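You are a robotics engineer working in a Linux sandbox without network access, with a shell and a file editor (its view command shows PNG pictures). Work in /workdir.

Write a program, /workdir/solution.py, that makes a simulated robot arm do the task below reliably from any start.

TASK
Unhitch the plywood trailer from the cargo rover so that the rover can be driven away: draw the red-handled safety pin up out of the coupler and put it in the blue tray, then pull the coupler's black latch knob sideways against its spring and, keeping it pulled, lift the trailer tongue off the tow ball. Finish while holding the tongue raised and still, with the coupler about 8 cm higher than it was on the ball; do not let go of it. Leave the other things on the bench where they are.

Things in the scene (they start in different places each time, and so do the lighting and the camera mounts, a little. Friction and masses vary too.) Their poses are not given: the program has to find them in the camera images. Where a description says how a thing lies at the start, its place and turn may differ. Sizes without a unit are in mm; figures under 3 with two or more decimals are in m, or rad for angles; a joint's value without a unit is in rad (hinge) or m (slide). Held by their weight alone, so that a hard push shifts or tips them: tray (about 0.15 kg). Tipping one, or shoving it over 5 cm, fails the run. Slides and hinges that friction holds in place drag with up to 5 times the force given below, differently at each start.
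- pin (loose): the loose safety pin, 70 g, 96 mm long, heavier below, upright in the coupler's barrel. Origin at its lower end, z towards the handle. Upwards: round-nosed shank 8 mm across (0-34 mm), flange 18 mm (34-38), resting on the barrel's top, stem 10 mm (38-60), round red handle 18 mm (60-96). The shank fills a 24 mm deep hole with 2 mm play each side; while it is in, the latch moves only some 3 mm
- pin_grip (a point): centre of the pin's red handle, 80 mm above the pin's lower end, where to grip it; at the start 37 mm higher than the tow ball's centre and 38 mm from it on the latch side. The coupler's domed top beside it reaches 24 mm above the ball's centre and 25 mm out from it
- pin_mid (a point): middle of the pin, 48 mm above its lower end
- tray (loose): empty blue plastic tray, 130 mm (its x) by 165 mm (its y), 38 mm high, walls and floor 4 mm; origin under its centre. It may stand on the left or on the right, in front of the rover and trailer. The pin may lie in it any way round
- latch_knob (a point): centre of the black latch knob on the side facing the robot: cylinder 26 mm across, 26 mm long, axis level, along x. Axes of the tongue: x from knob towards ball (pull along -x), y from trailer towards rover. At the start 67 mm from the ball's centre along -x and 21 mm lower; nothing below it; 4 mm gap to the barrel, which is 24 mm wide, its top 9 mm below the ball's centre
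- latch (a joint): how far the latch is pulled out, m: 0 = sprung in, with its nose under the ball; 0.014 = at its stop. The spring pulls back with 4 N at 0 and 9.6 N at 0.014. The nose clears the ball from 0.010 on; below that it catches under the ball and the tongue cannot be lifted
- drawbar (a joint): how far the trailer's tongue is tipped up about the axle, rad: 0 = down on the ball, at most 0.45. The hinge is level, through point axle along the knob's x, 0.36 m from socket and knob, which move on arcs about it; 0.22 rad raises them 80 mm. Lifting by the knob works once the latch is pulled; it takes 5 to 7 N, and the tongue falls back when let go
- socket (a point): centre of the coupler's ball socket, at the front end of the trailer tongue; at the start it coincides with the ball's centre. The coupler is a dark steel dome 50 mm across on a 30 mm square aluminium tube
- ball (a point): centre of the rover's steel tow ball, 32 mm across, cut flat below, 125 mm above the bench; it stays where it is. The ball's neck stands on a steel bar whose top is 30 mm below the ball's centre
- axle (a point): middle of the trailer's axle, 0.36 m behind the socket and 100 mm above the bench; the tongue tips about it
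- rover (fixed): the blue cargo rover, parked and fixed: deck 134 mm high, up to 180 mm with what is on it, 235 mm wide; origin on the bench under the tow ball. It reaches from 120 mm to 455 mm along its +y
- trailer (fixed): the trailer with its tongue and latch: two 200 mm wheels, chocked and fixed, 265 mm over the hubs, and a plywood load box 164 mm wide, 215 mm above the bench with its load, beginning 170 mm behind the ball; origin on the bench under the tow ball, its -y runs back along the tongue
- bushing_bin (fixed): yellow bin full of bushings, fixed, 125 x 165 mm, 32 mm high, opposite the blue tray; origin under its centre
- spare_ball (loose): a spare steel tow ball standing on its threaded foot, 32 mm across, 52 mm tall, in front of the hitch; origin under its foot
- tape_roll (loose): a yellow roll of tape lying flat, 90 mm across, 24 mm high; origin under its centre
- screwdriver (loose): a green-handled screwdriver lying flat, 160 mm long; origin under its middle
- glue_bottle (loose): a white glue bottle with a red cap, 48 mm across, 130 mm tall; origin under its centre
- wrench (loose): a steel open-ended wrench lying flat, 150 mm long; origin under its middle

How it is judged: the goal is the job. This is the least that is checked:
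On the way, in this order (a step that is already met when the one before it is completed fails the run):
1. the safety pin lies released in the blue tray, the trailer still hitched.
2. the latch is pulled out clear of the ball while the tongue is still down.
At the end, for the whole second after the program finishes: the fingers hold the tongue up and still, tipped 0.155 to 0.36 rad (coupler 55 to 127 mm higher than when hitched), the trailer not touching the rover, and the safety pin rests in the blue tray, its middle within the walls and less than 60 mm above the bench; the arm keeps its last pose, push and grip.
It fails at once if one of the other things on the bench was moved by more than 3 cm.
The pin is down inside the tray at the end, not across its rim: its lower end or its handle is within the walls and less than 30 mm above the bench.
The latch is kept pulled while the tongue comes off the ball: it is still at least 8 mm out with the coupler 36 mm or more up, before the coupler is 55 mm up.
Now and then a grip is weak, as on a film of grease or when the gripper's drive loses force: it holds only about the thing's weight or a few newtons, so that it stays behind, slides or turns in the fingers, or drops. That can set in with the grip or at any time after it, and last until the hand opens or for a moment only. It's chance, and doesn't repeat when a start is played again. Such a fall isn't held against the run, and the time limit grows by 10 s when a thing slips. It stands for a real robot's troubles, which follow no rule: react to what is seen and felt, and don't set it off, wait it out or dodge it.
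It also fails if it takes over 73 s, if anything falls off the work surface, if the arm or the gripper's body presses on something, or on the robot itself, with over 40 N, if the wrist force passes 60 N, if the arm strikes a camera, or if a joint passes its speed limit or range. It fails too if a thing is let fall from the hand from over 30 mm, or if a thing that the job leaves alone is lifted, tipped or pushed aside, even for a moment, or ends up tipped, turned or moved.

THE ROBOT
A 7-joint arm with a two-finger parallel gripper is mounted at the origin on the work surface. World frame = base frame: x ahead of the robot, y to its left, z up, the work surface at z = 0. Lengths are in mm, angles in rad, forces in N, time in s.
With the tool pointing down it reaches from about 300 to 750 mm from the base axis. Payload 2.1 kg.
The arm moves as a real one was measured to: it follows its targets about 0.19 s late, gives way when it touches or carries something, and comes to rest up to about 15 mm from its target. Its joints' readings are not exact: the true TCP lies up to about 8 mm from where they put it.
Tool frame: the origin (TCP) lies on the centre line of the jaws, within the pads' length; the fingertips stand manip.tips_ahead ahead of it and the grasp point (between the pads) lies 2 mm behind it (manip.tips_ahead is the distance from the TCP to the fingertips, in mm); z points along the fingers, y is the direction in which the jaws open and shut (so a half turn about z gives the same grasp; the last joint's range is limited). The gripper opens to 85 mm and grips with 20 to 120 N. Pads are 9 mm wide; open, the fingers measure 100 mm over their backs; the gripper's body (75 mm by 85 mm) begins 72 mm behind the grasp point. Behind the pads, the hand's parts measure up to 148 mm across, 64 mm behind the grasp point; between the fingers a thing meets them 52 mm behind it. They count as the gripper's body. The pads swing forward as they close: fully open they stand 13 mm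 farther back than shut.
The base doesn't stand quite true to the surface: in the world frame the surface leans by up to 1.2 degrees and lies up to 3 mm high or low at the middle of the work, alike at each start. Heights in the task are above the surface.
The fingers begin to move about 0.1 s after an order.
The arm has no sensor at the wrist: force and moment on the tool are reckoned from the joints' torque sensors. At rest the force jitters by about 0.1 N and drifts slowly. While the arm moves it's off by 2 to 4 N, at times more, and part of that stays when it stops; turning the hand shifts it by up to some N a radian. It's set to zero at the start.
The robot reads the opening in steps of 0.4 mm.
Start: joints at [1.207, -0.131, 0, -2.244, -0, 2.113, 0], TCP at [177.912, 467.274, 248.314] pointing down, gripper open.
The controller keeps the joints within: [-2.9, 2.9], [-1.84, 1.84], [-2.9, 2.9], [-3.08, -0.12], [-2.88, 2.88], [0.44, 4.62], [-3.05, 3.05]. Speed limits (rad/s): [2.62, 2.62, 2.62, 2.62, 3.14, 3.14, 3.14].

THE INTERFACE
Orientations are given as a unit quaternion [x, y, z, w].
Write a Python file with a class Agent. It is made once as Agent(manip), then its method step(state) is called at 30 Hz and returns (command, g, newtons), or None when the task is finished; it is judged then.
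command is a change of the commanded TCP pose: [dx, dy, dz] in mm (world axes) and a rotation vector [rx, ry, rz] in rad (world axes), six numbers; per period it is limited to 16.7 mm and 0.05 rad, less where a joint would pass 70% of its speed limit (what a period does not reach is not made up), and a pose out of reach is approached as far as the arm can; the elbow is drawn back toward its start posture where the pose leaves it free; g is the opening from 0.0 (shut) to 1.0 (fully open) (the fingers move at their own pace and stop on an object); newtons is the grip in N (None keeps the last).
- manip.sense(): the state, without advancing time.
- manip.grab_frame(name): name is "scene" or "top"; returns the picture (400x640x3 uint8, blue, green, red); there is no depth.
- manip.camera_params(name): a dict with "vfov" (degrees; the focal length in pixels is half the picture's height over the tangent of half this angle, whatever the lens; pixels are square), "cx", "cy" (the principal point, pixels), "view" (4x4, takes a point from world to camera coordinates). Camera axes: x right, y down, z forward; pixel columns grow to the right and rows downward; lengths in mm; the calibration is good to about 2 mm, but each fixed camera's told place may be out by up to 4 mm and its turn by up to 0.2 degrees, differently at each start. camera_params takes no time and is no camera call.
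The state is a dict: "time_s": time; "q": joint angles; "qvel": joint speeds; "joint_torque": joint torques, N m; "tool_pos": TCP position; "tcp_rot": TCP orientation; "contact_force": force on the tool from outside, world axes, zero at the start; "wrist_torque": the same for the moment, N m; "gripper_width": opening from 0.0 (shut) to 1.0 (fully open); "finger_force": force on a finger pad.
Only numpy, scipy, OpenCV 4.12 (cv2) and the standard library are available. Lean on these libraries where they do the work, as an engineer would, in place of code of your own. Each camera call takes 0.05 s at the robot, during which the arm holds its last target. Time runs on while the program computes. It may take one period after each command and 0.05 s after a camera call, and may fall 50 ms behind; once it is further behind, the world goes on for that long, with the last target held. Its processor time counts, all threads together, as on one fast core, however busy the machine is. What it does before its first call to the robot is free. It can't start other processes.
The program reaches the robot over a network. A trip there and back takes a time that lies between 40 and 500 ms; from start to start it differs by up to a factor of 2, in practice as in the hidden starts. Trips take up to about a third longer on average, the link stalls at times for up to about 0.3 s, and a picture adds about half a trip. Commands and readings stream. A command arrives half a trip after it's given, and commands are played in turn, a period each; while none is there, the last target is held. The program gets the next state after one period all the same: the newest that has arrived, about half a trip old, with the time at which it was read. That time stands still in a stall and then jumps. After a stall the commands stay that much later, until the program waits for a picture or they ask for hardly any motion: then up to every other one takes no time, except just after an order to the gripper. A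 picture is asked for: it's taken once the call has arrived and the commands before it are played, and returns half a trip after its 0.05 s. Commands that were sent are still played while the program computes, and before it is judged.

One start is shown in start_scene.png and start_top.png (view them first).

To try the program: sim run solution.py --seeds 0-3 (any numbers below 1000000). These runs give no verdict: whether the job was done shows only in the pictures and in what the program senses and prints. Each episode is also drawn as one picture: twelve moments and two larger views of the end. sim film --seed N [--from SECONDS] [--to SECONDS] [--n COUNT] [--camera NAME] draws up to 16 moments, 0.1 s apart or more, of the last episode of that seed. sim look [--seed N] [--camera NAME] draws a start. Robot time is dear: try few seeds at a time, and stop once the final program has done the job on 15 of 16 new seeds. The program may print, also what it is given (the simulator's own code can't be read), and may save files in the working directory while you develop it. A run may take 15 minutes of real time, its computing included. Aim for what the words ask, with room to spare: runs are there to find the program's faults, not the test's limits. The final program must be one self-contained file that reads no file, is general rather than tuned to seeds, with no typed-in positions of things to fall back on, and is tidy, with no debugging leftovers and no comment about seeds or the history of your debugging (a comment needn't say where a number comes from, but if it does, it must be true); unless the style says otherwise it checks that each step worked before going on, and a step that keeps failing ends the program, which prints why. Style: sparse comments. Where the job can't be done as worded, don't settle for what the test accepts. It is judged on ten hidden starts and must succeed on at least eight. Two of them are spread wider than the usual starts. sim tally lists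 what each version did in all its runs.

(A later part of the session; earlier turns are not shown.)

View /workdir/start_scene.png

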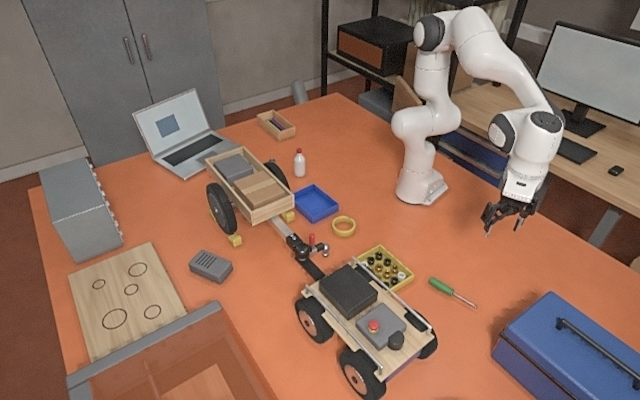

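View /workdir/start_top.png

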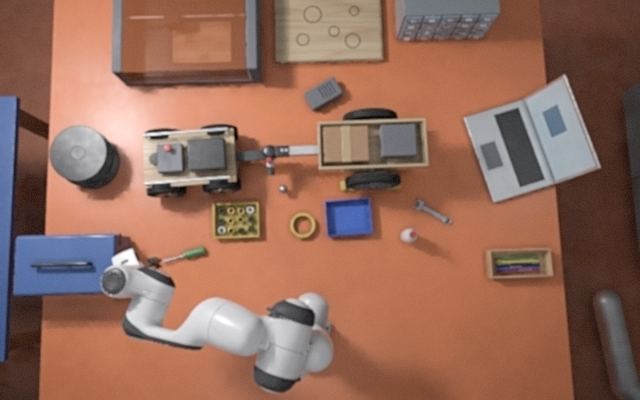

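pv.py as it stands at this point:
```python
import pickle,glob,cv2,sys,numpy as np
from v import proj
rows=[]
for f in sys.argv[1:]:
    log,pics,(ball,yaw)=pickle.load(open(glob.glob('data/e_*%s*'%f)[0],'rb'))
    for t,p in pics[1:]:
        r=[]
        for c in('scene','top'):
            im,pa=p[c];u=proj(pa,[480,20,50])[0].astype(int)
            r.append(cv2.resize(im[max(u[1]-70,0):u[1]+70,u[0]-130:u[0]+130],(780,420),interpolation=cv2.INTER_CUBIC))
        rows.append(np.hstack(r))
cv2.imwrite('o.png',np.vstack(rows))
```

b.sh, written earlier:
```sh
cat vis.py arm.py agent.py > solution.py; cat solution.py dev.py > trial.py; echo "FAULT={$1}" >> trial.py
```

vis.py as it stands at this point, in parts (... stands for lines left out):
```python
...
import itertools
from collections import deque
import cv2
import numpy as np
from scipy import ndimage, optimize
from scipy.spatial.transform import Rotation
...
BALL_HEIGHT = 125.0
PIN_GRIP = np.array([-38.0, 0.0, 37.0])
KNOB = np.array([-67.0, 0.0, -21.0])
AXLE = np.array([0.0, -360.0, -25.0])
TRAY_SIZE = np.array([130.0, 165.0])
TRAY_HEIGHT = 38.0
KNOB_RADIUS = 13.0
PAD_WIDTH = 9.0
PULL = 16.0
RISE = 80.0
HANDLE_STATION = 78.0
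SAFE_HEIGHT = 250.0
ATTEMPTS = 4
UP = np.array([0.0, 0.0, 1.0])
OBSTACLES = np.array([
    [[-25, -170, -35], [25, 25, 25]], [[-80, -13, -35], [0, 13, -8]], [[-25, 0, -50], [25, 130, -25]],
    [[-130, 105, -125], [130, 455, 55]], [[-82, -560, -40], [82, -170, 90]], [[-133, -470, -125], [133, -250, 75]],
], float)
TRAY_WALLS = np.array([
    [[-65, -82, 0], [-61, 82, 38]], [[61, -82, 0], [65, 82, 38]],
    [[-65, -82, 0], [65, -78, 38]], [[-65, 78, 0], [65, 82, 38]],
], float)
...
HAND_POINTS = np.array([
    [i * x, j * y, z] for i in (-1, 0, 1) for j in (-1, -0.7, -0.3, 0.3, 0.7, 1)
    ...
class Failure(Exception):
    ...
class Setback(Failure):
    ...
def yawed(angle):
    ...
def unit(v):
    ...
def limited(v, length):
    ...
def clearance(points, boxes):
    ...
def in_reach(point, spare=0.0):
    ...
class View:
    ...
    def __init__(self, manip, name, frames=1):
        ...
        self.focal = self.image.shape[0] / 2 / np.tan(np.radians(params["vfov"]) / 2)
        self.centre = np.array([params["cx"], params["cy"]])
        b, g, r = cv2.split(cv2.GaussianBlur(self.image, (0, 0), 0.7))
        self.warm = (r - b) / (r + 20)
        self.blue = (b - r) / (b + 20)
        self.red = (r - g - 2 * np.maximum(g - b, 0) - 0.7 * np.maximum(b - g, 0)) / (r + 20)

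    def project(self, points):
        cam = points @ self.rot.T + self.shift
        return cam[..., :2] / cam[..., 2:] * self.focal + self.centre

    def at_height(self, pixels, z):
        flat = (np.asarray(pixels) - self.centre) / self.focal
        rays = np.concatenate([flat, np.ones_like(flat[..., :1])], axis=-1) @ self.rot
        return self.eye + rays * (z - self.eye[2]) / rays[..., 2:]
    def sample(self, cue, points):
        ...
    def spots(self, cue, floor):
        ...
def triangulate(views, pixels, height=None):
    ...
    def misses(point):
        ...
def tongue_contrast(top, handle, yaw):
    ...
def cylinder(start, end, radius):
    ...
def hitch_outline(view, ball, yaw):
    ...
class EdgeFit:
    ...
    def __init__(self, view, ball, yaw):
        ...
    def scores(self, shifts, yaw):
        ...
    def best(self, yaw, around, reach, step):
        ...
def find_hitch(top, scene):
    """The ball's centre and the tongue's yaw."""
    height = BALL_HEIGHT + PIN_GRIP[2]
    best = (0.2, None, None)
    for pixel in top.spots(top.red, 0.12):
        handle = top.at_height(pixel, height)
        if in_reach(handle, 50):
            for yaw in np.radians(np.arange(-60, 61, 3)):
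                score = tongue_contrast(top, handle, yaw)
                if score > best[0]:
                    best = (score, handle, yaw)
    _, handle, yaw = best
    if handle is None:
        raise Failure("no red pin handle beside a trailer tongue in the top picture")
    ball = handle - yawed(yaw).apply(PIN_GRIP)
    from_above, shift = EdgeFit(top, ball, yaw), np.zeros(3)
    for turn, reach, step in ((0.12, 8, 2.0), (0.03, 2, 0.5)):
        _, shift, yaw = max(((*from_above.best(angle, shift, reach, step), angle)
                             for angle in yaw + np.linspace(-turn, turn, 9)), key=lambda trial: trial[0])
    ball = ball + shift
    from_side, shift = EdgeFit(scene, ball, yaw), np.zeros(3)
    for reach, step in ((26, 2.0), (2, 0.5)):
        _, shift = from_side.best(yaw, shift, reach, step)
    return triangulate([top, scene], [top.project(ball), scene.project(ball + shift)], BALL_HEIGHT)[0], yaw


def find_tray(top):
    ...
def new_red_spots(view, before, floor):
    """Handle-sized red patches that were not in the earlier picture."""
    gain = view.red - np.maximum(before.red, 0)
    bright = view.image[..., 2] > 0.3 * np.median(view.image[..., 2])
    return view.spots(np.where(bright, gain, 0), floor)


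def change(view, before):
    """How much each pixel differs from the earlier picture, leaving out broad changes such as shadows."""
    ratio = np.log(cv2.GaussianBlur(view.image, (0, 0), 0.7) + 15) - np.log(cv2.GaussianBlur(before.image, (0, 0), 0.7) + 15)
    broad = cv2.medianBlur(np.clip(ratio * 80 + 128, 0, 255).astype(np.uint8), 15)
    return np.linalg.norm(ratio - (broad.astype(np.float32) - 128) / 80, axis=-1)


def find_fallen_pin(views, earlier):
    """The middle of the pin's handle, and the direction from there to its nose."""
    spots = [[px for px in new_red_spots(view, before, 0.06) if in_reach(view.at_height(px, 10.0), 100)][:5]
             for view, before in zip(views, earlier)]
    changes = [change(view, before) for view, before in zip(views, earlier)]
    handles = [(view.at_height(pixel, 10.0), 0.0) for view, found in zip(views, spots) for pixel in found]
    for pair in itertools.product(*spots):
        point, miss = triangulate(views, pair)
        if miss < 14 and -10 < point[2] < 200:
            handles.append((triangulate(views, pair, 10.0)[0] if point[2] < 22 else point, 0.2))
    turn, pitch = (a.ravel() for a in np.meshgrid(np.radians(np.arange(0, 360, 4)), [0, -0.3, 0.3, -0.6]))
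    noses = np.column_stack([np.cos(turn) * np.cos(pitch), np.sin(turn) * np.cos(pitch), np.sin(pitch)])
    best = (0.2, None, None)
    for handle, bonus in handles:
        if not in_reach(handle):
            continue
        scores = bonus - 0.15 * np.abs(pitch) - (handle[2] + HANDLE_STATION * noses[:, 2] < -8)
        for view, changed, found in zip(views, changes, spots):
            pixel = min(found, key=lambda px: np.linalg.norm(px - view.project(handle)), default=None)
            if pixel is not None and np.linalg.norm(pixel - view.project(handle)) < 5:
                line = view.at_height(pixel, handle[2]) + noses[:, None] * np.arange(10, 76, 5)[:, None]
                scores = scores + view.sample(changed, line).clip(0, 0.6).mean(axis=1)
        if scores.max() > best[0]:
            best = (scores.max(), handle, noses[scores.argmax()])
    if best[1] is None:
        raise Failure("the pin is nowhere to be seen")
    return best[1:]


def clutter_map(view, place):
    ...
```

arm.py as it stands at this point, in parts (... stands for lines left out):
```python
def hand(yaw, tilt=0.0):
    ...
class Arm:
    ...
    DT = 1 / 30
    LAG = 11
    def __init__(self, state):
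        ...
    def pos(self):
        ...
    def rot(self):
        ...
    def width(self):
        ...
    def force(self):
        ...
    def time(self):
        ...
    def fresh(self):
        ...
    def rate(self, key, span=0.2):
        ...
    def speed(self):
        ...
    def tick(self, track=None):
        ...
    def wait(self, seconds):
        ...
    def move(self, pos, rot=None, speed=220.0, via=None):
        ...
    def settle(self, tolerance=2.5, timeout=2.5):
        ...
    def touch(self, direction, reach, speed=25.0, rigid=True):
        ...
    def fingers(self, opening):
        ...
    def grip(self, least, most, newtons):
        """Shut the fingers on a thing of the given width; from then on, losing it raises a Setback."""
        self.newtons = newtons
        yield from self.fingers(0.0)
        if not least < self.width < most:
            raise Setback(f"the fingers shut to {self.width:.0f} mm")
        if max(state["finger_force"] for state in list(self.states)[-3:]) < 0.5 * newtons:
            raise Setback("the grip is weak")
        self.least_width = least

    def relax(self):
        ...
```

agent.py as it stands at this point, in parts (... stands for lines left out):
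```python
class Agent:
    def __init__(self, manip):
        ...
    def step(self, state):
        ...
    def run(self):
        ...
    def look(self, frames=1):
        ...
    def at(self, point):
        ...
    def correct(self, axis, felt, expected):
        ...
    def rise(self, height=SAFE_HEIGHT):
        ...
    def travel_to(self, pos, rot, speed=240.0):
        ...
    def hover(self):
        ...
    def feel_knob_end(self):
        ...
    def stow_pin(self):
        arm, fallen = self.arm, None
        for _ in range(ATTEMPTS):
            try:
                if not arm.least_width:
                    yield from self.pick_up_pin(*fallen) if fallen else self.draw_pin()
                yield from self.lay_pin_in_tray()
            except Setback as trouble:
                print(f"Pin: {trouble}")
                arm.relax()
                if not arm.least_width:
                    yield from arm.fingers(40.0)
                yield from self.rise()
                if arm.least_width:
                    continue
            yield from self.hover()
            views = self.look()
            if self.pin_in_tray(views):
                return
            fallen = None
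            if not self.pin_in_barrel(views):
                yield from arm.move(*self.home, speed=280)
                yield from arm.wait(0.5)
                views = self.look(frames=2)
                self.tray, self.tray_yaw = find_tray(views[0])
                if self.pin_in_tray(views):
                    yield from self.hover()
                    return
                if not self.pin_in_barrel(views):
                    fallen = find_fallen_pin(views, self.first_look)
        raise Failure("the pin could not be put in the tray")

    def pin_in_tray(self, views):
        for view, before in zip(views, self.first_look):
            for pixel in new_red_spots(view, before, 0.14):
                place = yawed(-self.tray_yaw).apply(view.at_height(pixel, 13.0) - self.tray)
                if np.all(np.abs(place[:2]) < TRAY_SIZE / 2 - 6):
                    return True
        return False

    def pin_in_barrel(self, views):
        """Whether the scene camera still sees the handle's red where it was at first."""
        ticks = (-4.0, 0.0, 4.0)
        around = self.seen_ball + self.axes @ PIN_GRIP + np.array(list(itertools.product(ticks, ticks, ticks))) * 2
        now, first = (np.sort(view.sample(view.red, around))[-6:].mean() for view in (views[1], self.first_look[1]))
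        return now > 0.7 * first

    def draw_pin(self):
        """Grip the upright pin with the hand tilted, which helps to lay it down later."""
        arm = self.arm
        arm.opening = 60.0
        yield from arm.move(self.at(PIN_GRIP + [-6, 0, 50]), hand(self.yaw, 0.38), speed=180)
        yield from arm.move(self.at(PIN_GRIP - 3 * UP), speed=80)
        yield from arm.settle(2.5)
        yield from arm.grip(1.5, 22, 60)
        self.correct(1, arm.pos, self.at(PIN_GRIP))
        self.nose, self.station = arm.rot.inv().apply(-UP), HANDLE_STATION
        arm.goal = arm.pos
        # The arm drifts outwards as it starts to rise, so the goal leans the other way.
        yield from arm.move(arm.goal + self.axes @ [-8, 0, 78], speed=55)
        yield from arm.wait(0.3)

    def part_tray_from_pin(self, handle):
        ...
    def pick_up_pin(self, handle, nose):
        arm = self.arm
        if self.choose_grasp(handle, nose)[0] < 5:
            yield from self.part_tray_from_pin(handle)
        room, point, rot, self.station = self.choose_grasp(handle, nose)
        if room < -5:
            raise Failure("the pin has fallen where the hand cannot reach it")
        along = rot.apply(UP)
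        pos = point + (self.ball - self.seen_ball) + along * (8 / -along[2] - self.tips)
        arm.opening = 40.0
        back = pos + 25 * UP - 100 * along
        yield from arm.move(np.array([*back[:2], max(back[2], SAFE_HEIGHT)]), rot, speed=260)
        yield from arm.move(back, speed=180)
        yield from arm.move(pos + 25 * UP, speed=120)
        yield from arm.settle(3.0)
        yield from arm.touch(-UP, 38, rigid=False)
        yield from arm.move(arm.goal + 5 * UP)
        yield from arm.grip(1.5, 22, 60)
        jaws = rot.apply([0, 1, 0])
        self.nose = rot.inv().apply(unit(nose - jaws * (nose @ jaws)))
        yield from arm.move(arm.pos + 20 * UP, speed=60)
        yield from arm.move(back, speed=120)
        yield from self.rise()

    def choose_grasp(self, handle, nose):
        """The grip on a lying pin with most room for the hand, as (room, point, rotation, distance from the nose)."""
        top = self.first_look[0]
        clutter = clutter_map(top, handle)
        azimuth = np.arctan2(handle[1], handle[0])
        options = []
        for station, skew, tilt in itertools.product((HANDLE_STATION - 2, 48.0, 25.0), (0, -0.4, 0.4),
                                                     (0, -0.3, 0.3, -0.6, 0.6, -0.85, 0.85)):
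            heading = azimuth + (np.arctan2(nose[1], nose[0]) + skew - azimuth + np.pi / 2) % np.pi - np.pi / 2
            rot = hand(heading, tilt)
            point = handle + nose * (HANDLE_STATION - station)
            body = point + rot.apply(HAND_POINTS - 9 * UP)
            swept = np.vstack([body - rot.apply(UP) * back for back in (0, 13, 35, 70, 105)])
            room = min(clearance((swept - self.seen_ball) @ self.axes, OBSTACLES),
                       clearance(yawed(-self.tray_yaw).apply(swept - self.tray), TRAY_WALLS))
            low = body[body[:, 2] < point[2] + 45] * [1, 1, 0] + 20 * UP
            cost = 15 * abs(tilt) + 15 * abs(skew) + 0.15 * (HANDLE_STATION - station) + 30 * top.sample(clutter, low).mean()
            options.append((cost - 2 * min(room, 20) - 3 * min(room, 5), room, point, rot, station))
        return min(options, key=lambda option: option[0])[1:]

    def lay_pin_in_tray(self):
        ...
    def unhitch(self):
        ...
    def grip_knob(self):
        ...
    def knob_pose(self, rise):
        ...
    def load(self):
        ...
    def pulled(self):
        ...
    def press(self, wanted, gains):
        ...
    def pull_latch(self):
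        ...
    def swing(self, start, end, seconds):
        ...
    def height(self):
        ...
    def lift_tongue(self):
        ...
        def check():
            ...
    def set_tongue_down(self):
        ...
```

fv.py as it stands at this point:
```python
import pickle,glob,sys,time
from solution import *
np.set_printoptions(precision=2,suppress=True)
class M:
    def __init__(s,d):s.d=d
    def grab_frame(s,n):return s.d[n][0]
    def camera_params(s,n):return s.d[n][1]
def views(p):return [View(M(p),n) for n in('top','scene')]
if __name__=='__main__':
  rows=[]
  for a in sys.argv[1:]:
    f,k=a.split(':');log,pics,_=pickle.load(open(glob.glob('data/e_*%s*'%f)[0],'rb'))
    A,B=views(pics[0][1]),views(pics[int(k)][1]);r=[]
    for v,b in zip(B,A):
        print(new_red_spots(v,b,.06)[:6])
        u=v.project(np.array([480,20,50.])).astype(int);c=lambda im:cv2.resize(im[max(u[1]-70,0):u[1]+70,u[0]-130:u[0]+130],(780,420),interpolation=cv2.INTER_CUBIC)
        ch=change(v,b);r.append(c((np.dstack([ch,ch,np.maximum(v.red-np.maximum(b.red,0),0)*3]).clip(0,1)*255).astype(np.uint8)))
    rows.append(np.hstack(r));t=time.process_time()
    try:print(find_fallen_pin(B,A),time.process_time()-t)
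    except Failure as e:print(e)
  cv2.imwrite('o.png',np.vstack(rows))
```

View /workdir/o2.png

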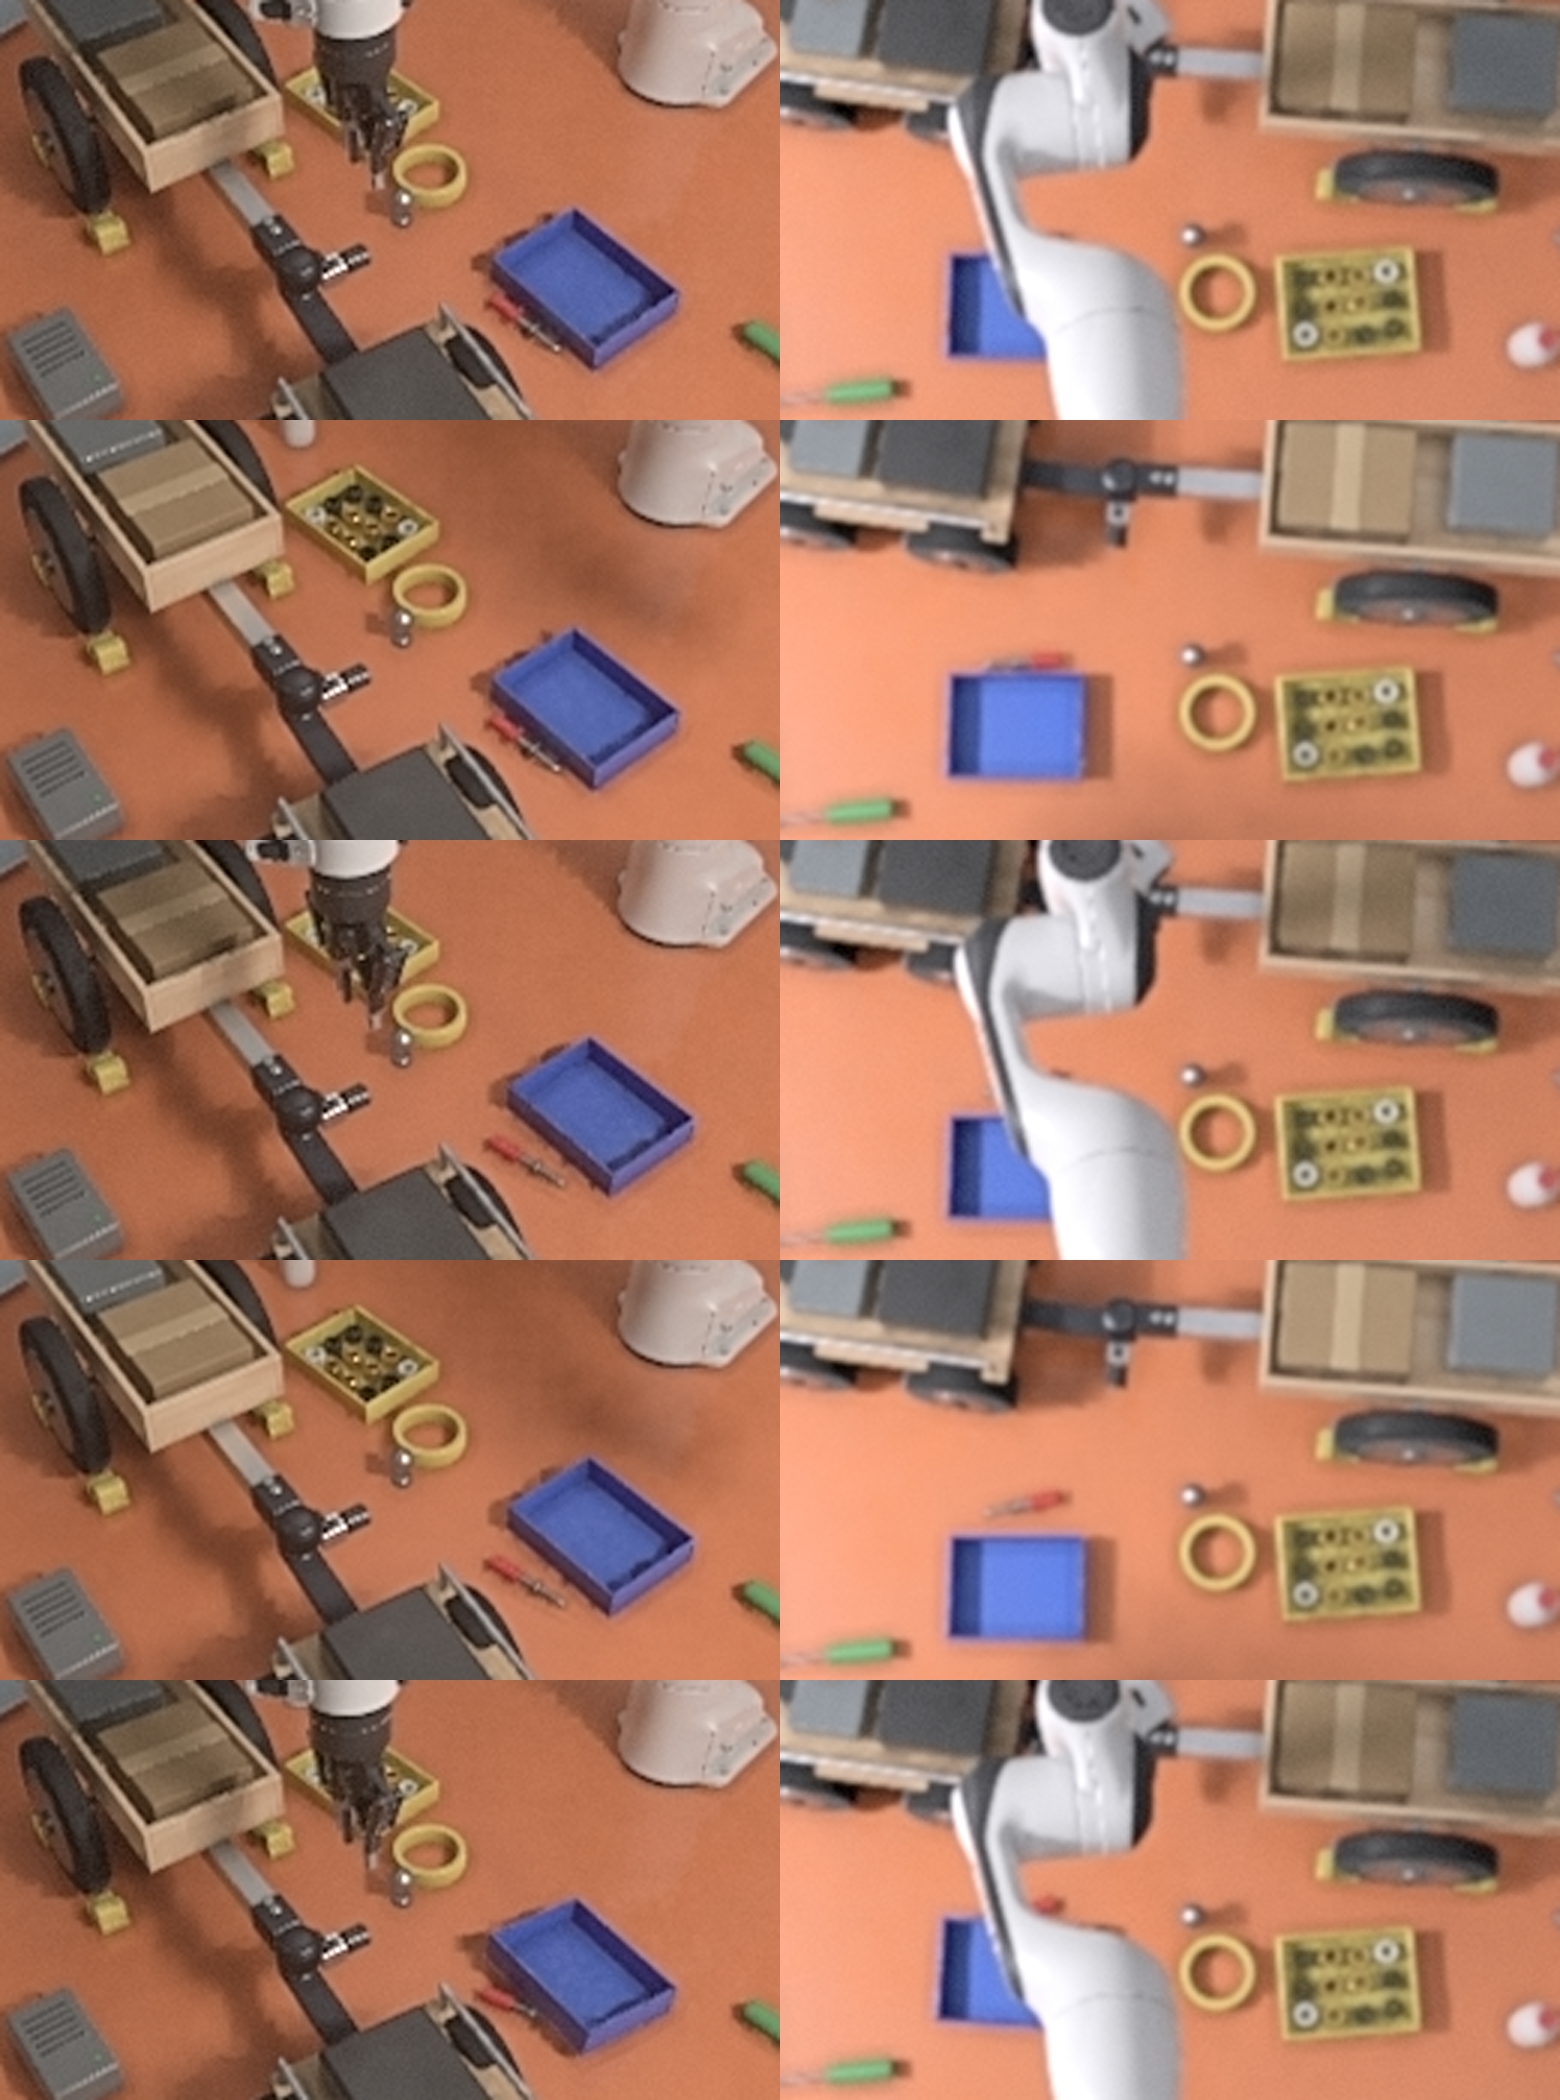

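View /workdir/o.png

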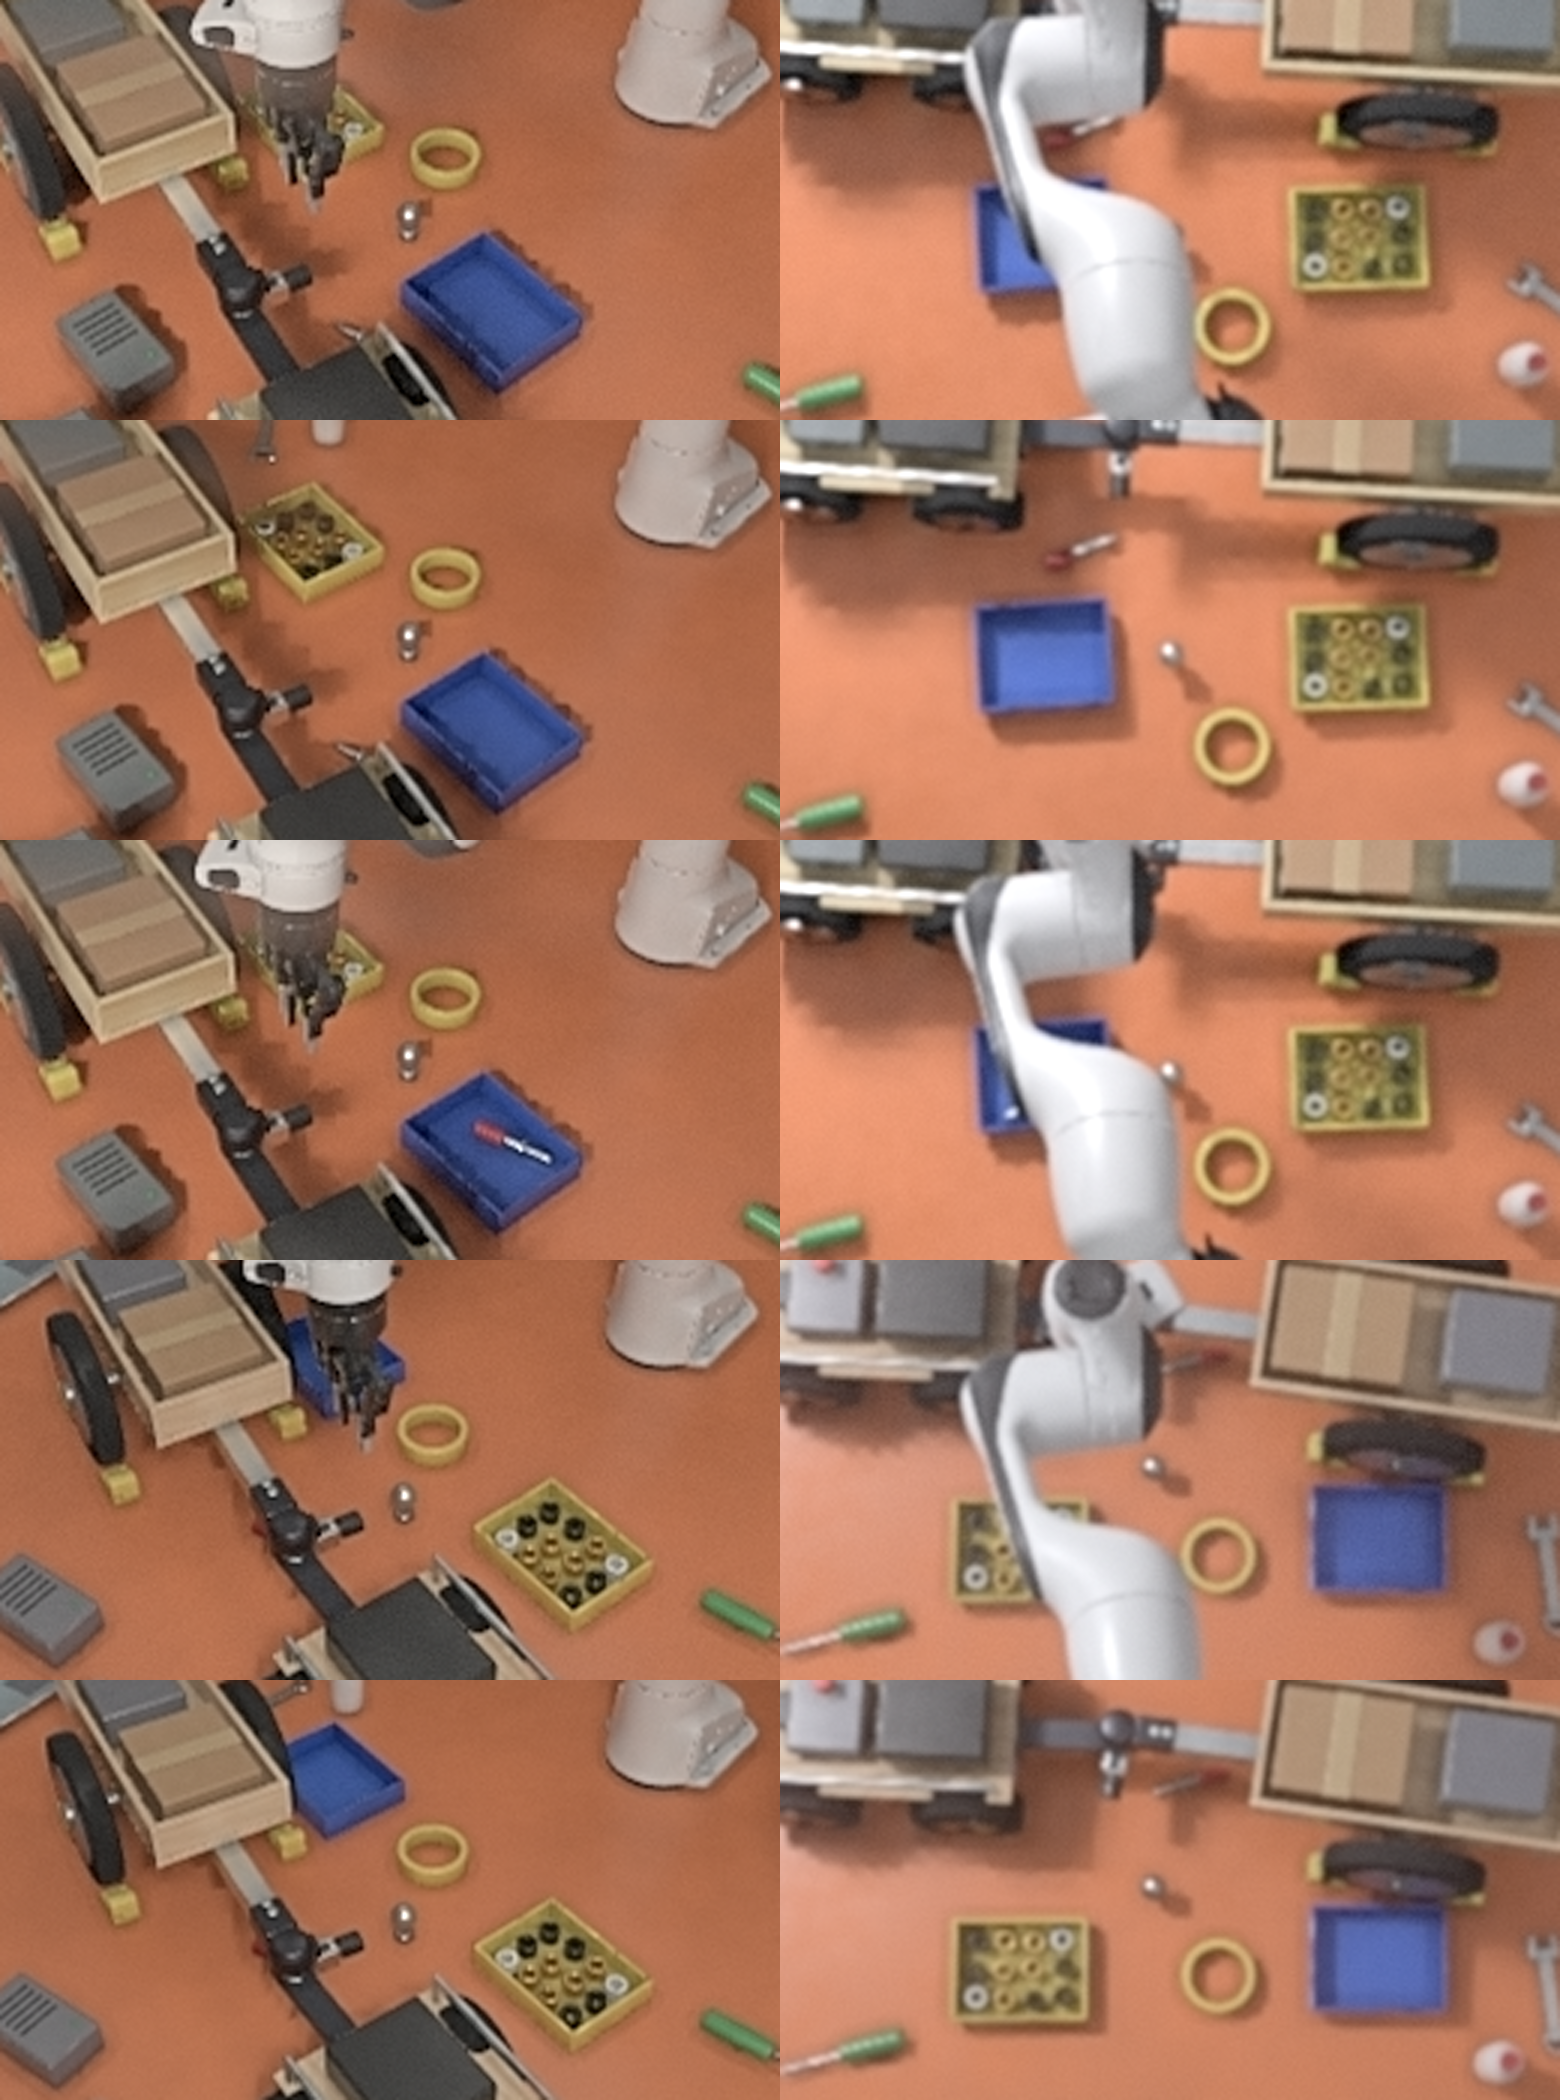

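```bash
cd /workdir; python3 - <<'E'
s=open('vis.py').read()
s=s.replace('''(r + 20)

    def project''','''(r + 20)
        # Near zero for the orange bench, the blue tray and the blur between them.
        self.crimson = 3 * (0.476 * r - g + 0.292 * b) / (r + g + b + 60)

    def project''')
s=s.replace("    gain = view.red - np.maximum(before.red, 0)\n","    gain = np.minimum(view.red - np.maximum(before.red, 0), 2 * (view.crimson - np.maximum(before.crimson, 0)))\n")
open('vis.py','w').write(s)
E
sh b.sh ""; cat > ct.py <<'E'
from fv import *
for f in sorted(glob.glob('data/e_*'))[2:]:
    log,pics,_=pickle.load(open(f,'rb'));A=views(pics[0][1])
    for k,(t,p) in enumerate(pics[1:],1):
        B=views(p);o=[]
        for v,b in zip(B,A):
            g1=v.red-np.maximum(b.red,0);g2=v.crimson-np.maximum(b.crimson,0)
            sm=lambda g:cv2.GaussianBlur(np.maximum(g,0),(0,0),1.5)
            g1,g2=sm(g1),sm(g2)
            o.append([(tuple(v.at_height(px,10.)[:2].astype(int).tolist()),round(float(g1[int(px[1]+.5),int(px[0]+.5)]),2),round(float(g2[int(px[1]+.5),int(px[0]+.5)]),2)) for px in v.spots(np.where(v.image[...,2]>.3*np.median(v.image[...,2]),v.red-np.maximum(b.red,0),0),.08) if in_reach(v.at_height(px,10.))][:3])
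        print(f[-10:-4],k,*o)
E
python3 ct.py
```

```text
081031 1 [] [((353, 200), 0.28, 0.13), ((393, -4), 0.11, 0.0)]
081544 1 [((414, -139), 0.2, 0.12)] [((402, -145), 0.17, 0.09), ((411, -192), 0.09, 0.0)]
469611 1 [((383, -236), 0.18, 0.13)] [((376, -228), 0.14, 0.09)]
469687 1 [((414, 269), 0.2, 0.12)] [((416, 272), 0.29, 0.13)]
470118 1 [] [((364, 159), 0.27, 0.13)]
474032 1 [((413, -340), 0.19, 0.12)] [((416, -345), 0.13, 0.01)]
584928 1 [((458, -286), 0.12, 0.05)] [((455, -286), 0.15, 0.07), ((423, -287), 0.14, 0.0), ((414, -227), 0.13, 0.0)]
584928 2 [((458, -287), 0.12, 0.06)] [((456, -286), 0.16, 0.09)]
631930 1 [((488, 55), 0.29, 0.16)] [((487, 59), 0.28, 0.17)]
631930 2 [((488, 55), 0.29, 0.15)] [((487, 59), 0.28, 0.17)]
631930 3 [] [((344, 175), 0.27, 0.12)]
748122 1 [] [((351, -59), 0.09, 0.0)]
748122 2 [] [((381, 200), 0.29, 0.11)]
840985 1 [] [((417, -205), 0.11, 0.0), ((359, -234), 0.09, 0.0)]
840985 2 [((432, -322), 0.17, 0.1)] [((409, -207), 0.11, 0.0), ((359, -233), 0.09, 0.0)]
065373 1 [((466, -204), 0.22, 0.04)] [((469, -201), 0.22, 0.07), ((409, -238), 0.13, 0.0), ((411, -219), 0.1, 0.0)]
065373 2 [((465, -204), 0.21, 0.05)] [((465, -201), 0.25, 0.1)]
065373 3 [((359, -241), 0.22, 0.09)] [((364, -240), 0.23, 0.12), ((339, -327), 0.09, 0.0), ((426, -340), 0.09, 0.0)]
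143699 1 [] []
143699 2 [] [((364, 207), 0.23, 0.13)]
144490 1 [] []
144490 2 [((390, 183), 0.15, 0.08)] [((393, 185), 0.25, 0.09)]
343748 1 [] [((448, 182), 0.32, 0.17)]
343748 2 [((450, 177), 0.29, 0.14)] [((448, 182), 0.32, 0.17)]
343748 3 [((409, 273), 0.15, 0.0), ((271, 284), 0.12, 0.0), ((266, 233), 0.11, 0.0)] [((451, 184), 0.29, 0.19), ((402, 239), 0.25, 0.07), ((402, 264), 0.24, 0.07)]
343748 4 [((451, 178), 0.25, 0.14), ((410, 273), 0.16, 0.0), ((414, 183), 0.16, 0.0)] [((451, 183), 0.29, 0.19), ((403, 235), 0.25, 0.06), ((404, 193), 0.24, 0.06)]
343748 5 [((467, 179), 0.27, 0.11), ((310, 252), 0.15, 0.0), ((308, 205), 0.15, 0.0)] [((460, 189), 0.34, 0.16), ((446, 277), 0.15, 0.04), ((293, 259), 0.15, 0.0)]
398543 1 [((638, -29), 0.19, 0.06)] [((635, -39), 0.18, 0.09), ((323, -235), 0.09, 0.0)]
398543 2 [((638, -28), 0.19, 0.08)] [((635, -39), 0.19, 0.1)]
444123 1 [((579, 165), 0.27, 0.1)] []
444123 2 [((578, 164), 0.25, 0.1)] []
444123 3 [] [((439, 156), 0.26, 0.11)]
```

```bash
cd /workdir; python3 - <<'E'
s=open('arm.py').read()
a=s.index('        self.newtons = newtons\n');b=s.index('    def relax')
s=s[:a]+'''        self.newtons, opening = newtons, self.opening
        for _ in range(ATTEMPTS):
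            yield from self.fingers(0.0)
            if not least < self.width < most:
                raise Setback(f"the fingers shut to {self.width:.0f} mm")
            if self.states[-1]["finger_force"] > 0.5 * newtons:
                self.least_width = least
                return
            print("The grip feels weak; gripping again")
            yield from self.fingers(opening)
        raise Setback("the grip stays weak")

'''+s[b:]
open('arm.py','w').write(s)
s=open('agent.py').read()
a=s.index('            if self.pin_in_tray(views):');b=s.index('    def pin_in_barrel')
s=s[:a]+'''            if self.handle_shows_in_tray(views):
                return
            fallen = None
            if not self.pin_in_barrel(views):
                fallen = yield from self.search_for_pin()
                if fallen and self.lies_in_tray(*fallen):
                    yield from self.hover()
                    return
        raise Failure("the pin could not be put in the tray")

    def search_for_pin(self):
        """Look with the arm out of the way; returns the pin's handle and direction, or None if it is in the barrel."""
        yield from self.arm.move(*self.home, speed=280)
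        yield from self.arm.wait(0.5)
        views = self.look(frames=2)
        self.tray, self.tray_yaw = find_tray(views[0])
        return None if self.pin_in_barrel(views) else find_fallen_pin(views, self.first_look)

    def within_tray(self, point, margin):
        return np.all(np.abs(yawed(-self.tray_yaw).apply(point - self.tray)[:2]) < TRAY_SIZE / 2 - margin)

    def lies_in_tray(self, handle, nose):
        return handle[2] < 25 and self.within_tray(handle, 3) and self.within_tray(handle + 35 * nose, 3)

    def handle_shows_in_tray(self, views):
        return any(self.within_tray(view.at_height(pixel, 13.0), 14)
                   for view, before in zip(views, self.first_look) for pixel in new_red_spots(view, before, 0.14))

'''+s[b:]
s=s.replace("arm.grip(1.5, 22, 60)\n        self.correct","arm.grip(3.6, 22, 60)\n        self.correct").replace("arm.grip(1.5, 22, 60)","arm.grip(3.6, 30, 40)")
s=s.replace("(HANDLE_STATION - 2, 48.0, 25.0), (0, -0.4, 0.4),","(HANDLE_STATION - 2, 48.0, 22.0), (0, -0.4, 0.4, -0.8, 0.8),").replace("15 * abs(skew)","40 * skew ** 2")
s=s.replace("arm.opening = 40.0\n        back","arm.opening = 40.0 + 25 * abs(nose @ rot.apply([0, 1, 0]))\n        back")
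open('agent.py','w').write(s)
E
sh b.sh ""; python3 fv.py 584928:2 631930:2 065373:2 343748:2 343748:4 398543:2 444123:2 631930:3 469687:1| grep -v '^\['
cat > gt.py <<'E'
from fv import *
for a in sys.argv[1:]:
    f,k=a.split(':');log,pics,(ball,yaw)=pickle.load(open(glob.glob('data/e_*%s*'%f)[0],'rb'))
    A,B=views(pics[0][1]),views(pics[int(k)][1]);h,n=find_fallen_pin(B,A)
    s=Agent.__new__(Agent);s.first_look=A;s.seen_ball=ball;s.axes=yawed(yaw).as_matrix();s.tray,s.tray_yaw=find_tray(B[0])
    r,p,rot,st=s.choose_grasp(h,n);print(a,round(r),st,rot.apply(UP),'skew',n@rot.apply([0,1,0]),s.lies_in_tray(h,n))
E
python3 gt.py 584928:2 631930:2 065373:2 343748:2 343748:4 398543:2 444123:2
sh b.sh "'lay_pin':12"; sim run trial.py --seeds 13
```

```text
(array([ 457.71, -289.91,    9.73]), array([-0.17,  0.98,  0.  ])) 0.09750732399999995
(array([487.74,  56.12,   9.17]), array([-0.31,  0.95,  0.  ])) 0.09701090199999984
(array([ 462.71, -208.52,    7.99]), array([0.72, 0.69, 0.  ])) 0.09662420399999982
(array([449.11, 178.79,   8.8 ]), array([-0.24,  0.97,  0.  ])) 0.0985160650000001
(array([450.78, 180.09,   8.85]), array([-0.62, -0.79,  0.  ])) 0.10481274399999974
(array([637.23, -33.94,  11.83]), array([-0.24,  0.97,  0.  ])) 0.09612299499999999
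(array([576.38, 163.77,  10.  ]), array([ 0.5 , -0.87,  0.  ])) 0.09569801100000008
(array([345.7, 174.1,  10. ]), array([0.23, 0.93, 0.3 ])) 0.09502352599999986
(array([415.18, 270.52,   8.87]), array([-0.03,  1.  ,  0.  ])) 0.09983489099999998
584928:2 -2 76.0 [ 0.31 -0.47 -0.83] skew -0.38941834230865074 False
631930:2 21 48.0 [-0. -0. -1.] skew -9.903334040197329e-17 False
065373:2 6 48.0 [ 0.3  -0.01 -0.96] skew -0.7173560908995228 False
343748:2 -2 76.0 [ 0.  0. -1.] skew -1.4380691220017115e-16 False
343748:4 16 76.0 [ 0. -0. -1.] skew 0.38941834230865036 False
398543:2 4 76.0 [ 0.65 -0.38 -0.66] skew -0.717356090899523 False
444123:2 5 76.0 [-0.04  0.29 -0.96] skew 0.38941834230865074 False
seed 13: ran (21.84 s, 0.17 s of it while the program computed)
  peaks (forces smoothed over 0.04 s; joint_speed as a share of its limit): {'wrist_N': 8.55, 'joint_speed': 0.43}
  printed:
    [13.3] INJECT lay_pin 12 [-38.  -1. 114.]
    [14.3] Pin: the fingers lost their hold
    [19.1] Giving up: the pin is nowhere to be seen
    [19.1] data/e_1799228580749.pkl ball [662.9  83.5 126.2] dx [-1.4 -0.6  0. ] yaw -6.9 tray [ 402. -234.    0.] dz None end [-529.5  316.7  129.4] w 40.0
    [19.1] qv [0.21 0.24 0.18 0.27 0.2  0.43 0.21] at stow_pin/draw_pin/move q5 -0.24 0.21 q4 -2.4
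seed 13 drawn, picture: /workdir/pics/film_23_13.png
1 run
```

```bash
cd /workdir; python3 - <<'E'
s=open('vis.py').read()
a=s.index('def change(');b=s.index('def find_fallen_pin')
s=s[:a]+'''def change(view, before):
    """How strongly each pixel shows a thin thing that was not in the earlier picture."""
    def detail(level):
        coded = np.clip(level * 60 + 128, 0, 255).astype(np.uint8)
        return np.linalg.norm(coded.astype(np.float32) - cv2.medianBlur(coded, 15), axis=-1) / 60

    now, then = (np.log((cv2.GaussianBlur(v.image, (0, 0), 0.7) + 15) / 100) for v in (view, before))
    return np.minimum(detail(now - then), detail(now))


'''+s[b:]
open('vis.py','w').write(s)
E
sh b.sh ""; python3 fv.py 584928:2 631930:2 065373:2 343748:2 343748:4 398543:2 444123:2 469687:1| grep -v '^\['; python3 pv.py 580749; cp o.png o2.png; python3 fv.py 580749:2; python3 -c "
import cv2,numpy as np;cv2.imwrite('o.png',np.vstack([cv2.imread('o2.png')[420:],np.roll(cv2.imread('o.png'),780,1)]))"
```

View /workdir/o.png

```text
(array([ 457.71, -289.91,    9.73]), array([-0.31,  0.95,  0.  ])) 0.18737012600000003
(array([487.74,  56.12,   9.17]), array([-0.31,  0.95,  0.  ])) 0.16988766899999996
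(array([ 462.71, -208.52,    7.99]), array([0.72, 0.69, 0.  ])) 0.16752377399999974
(array([449.11, 178.79,   8.8 ]), array([0.03, 1.  , 0.  ])) 0.16776084600000019
(array([450.78, 180.09,   8.85]), array([-0.17,  0.98,  0.  ])) 0.17575342700000007
(array([637.23, -33.94,  11.83]), array([-0.24,  0.97,  0.  ])) 0.16547569500000003
(array([576.38, 163.77,  10.  ]), array([ 0.5 , -0.87,  0.  ])) 0.16478840100000003
(array([415.18, 270.52,   8.87]), array([-0.03,  1.  ,  0.  ])) 0.17153617399999987
[]
[array([259.34, 251.5 ])]
the pin is nowhere to be seen
```

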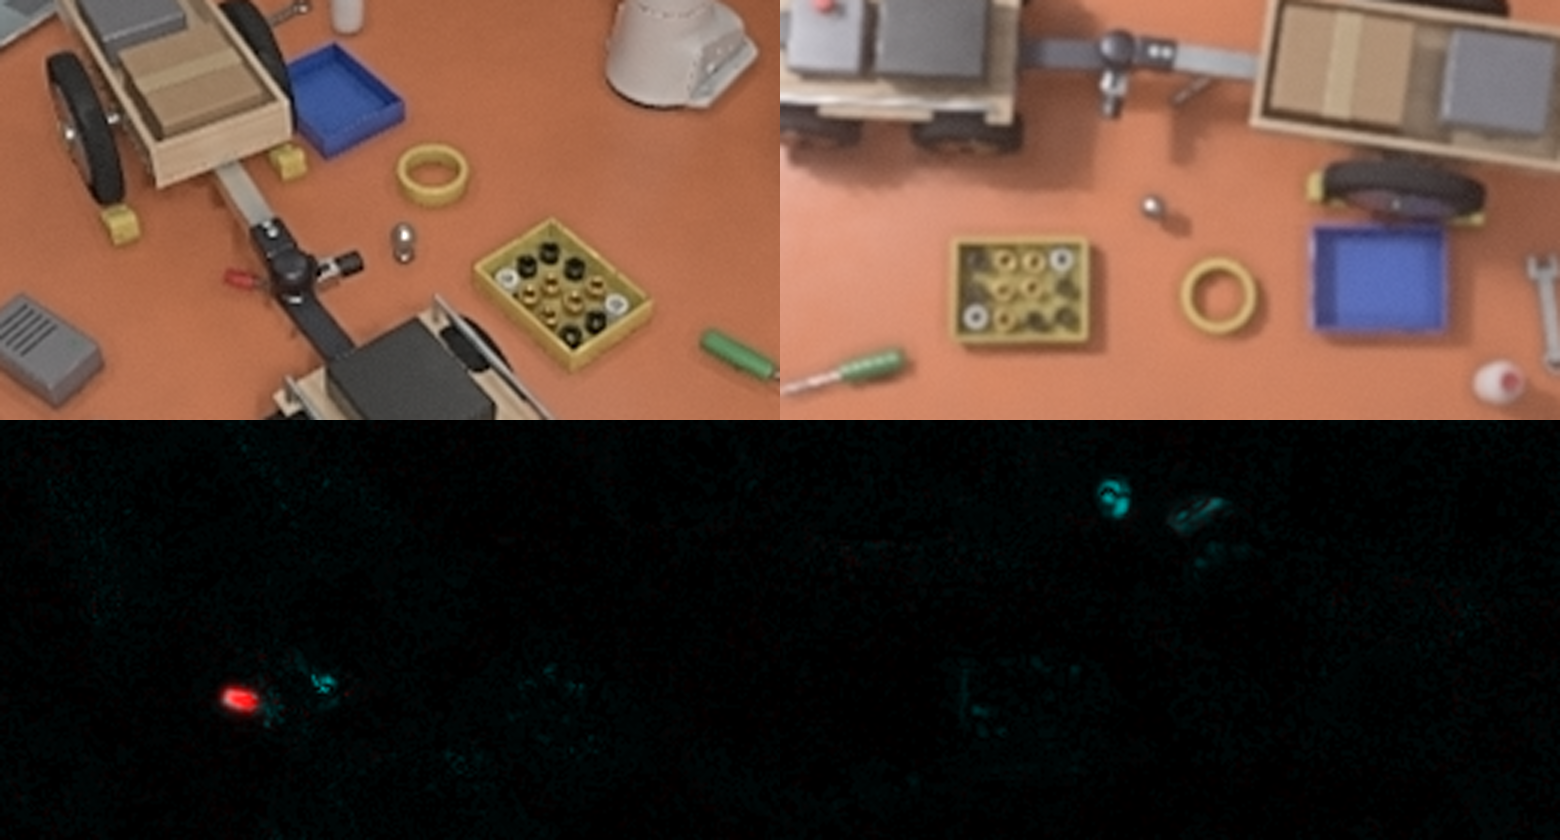

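```bash
cd /workdir; python3 - <<'E'
s=open('vis.py').read()
s=s.replace("np.minimum(detail(now - then), detail(now))","detail(now - then) * np.minimum(detail(now) / 0.2, 1)")
a=s.index("            pixel = min(found");b=s.index("        if scores.max()")
s=s[:a]+'''            seen = [px for px in found if np.linalg.norm(px - view.project(handle)) < 5]
            start = view.at_height(seen[0], handle[2]) if seen else handle
            line = start + noses[:, None] * np.arange(10, 76, 5)[:, None]
            cue = changed if seen else cv2.dilate(changed, np.ones((3, 3)))
            scores = scores + view.sample(cue, line).clip(0, 0.6).mean(axis=1)
'''+s[b:]
s=s.replace("best = (0.2, None, None)\n    for handle, bonus","best = (0.15, None, None)\n    for handle, bonus")
open('vis.py','w').write(s)
E
sh b.sh ""; python3 fv.py 584928:2 631930:2 065373:2 343748:2 343748:4 398543:2 444123:2 469687:1 580749:2| grep -v '^\['; python3 gt.py 580749:2;sh b.sh "'lay_pin':12"; sim run trial.py --seeds 13
```

```text
(array([ 457.71, -289.91,    9.73]), array([-0.17,  0.94,  0.3 ])) 0.18598592899999988
(array([487.74,  56.12,   9.17]), array([-0.31,  0.95,  0.  ])) 0.17284859899999994
(array([ 462.71, -208.52,    7.99]), array([0.72, 0.69, 0.  ])) 0.17071164999999988
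(array([449.11, 178.79,   8.8 ]), array([-0.24,  0.97,  0.  ])) 0.17452662900000027
(array([400.86, 232.2 ,  10.  ]), array([0.17, 0.94, 0.3 ])) 0.18170690700000014
(array([637.23, -33.94,  11.83]), array([-0.24,  0.97,  0.  ])) 0.1719283709999999
(array([576.38, 163.77,  10.  ]), array([ 0.5 , -0.87,  0.  ])) 0.16654045500000025
(array([415.18, 270.52,   8.87]), array([-0.03,  1.  ,  0.  ])) 0.17415732100000003
(array([663.18, -43.26,  10.  ]), array([-0.44,  0.9 ,  0.  ])) 0.16352139800000032
580749:2 2 48.0 [ 0.71 -0.23 -0.66] skew -0.7173560908995226 False
seed 13: ran (56.91 s, 0.4 s of it while the program computed)
  peaks (forces smoothed over 0.04 s; joint_speed as a share of its limit): {'wrist_N': 18.98, 'joint_speed': 0.69}
  printed:
    [13.3] INJECT lay_pin 12 [-38.  -1. 114.]
    [14.3] Pin: the fingers lost their hold
    [19.1] fallen room 2 0.1 [663. -43.  10.] [  15. -126. -116.] [-0.44  0.9   0.  ] grasp z [ 0.71 -0.23 -0.66] jaw [-0.31 -0.95  0.  ] 48.0
    [55.4] data/e_1799228722867.pkl ball [662.7  82.2 126.2] dx [-1.4 -1.9  0. ] yaw -6.9 tray [ 402. -234.    0.] dz 3.5 end [-85.9  -9.2  62.5] w 22.6
    [55.4] qv [0.69 0.34 0.65 0.3  0.29 0.43 0.38] at stow_pin/pick_up_pin/pick_up_pin/move q5 -0.94 0.29 q4 -2.82
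seed 13 drawn, picture: /workdir/pics/film_24_13.png
1 run
```

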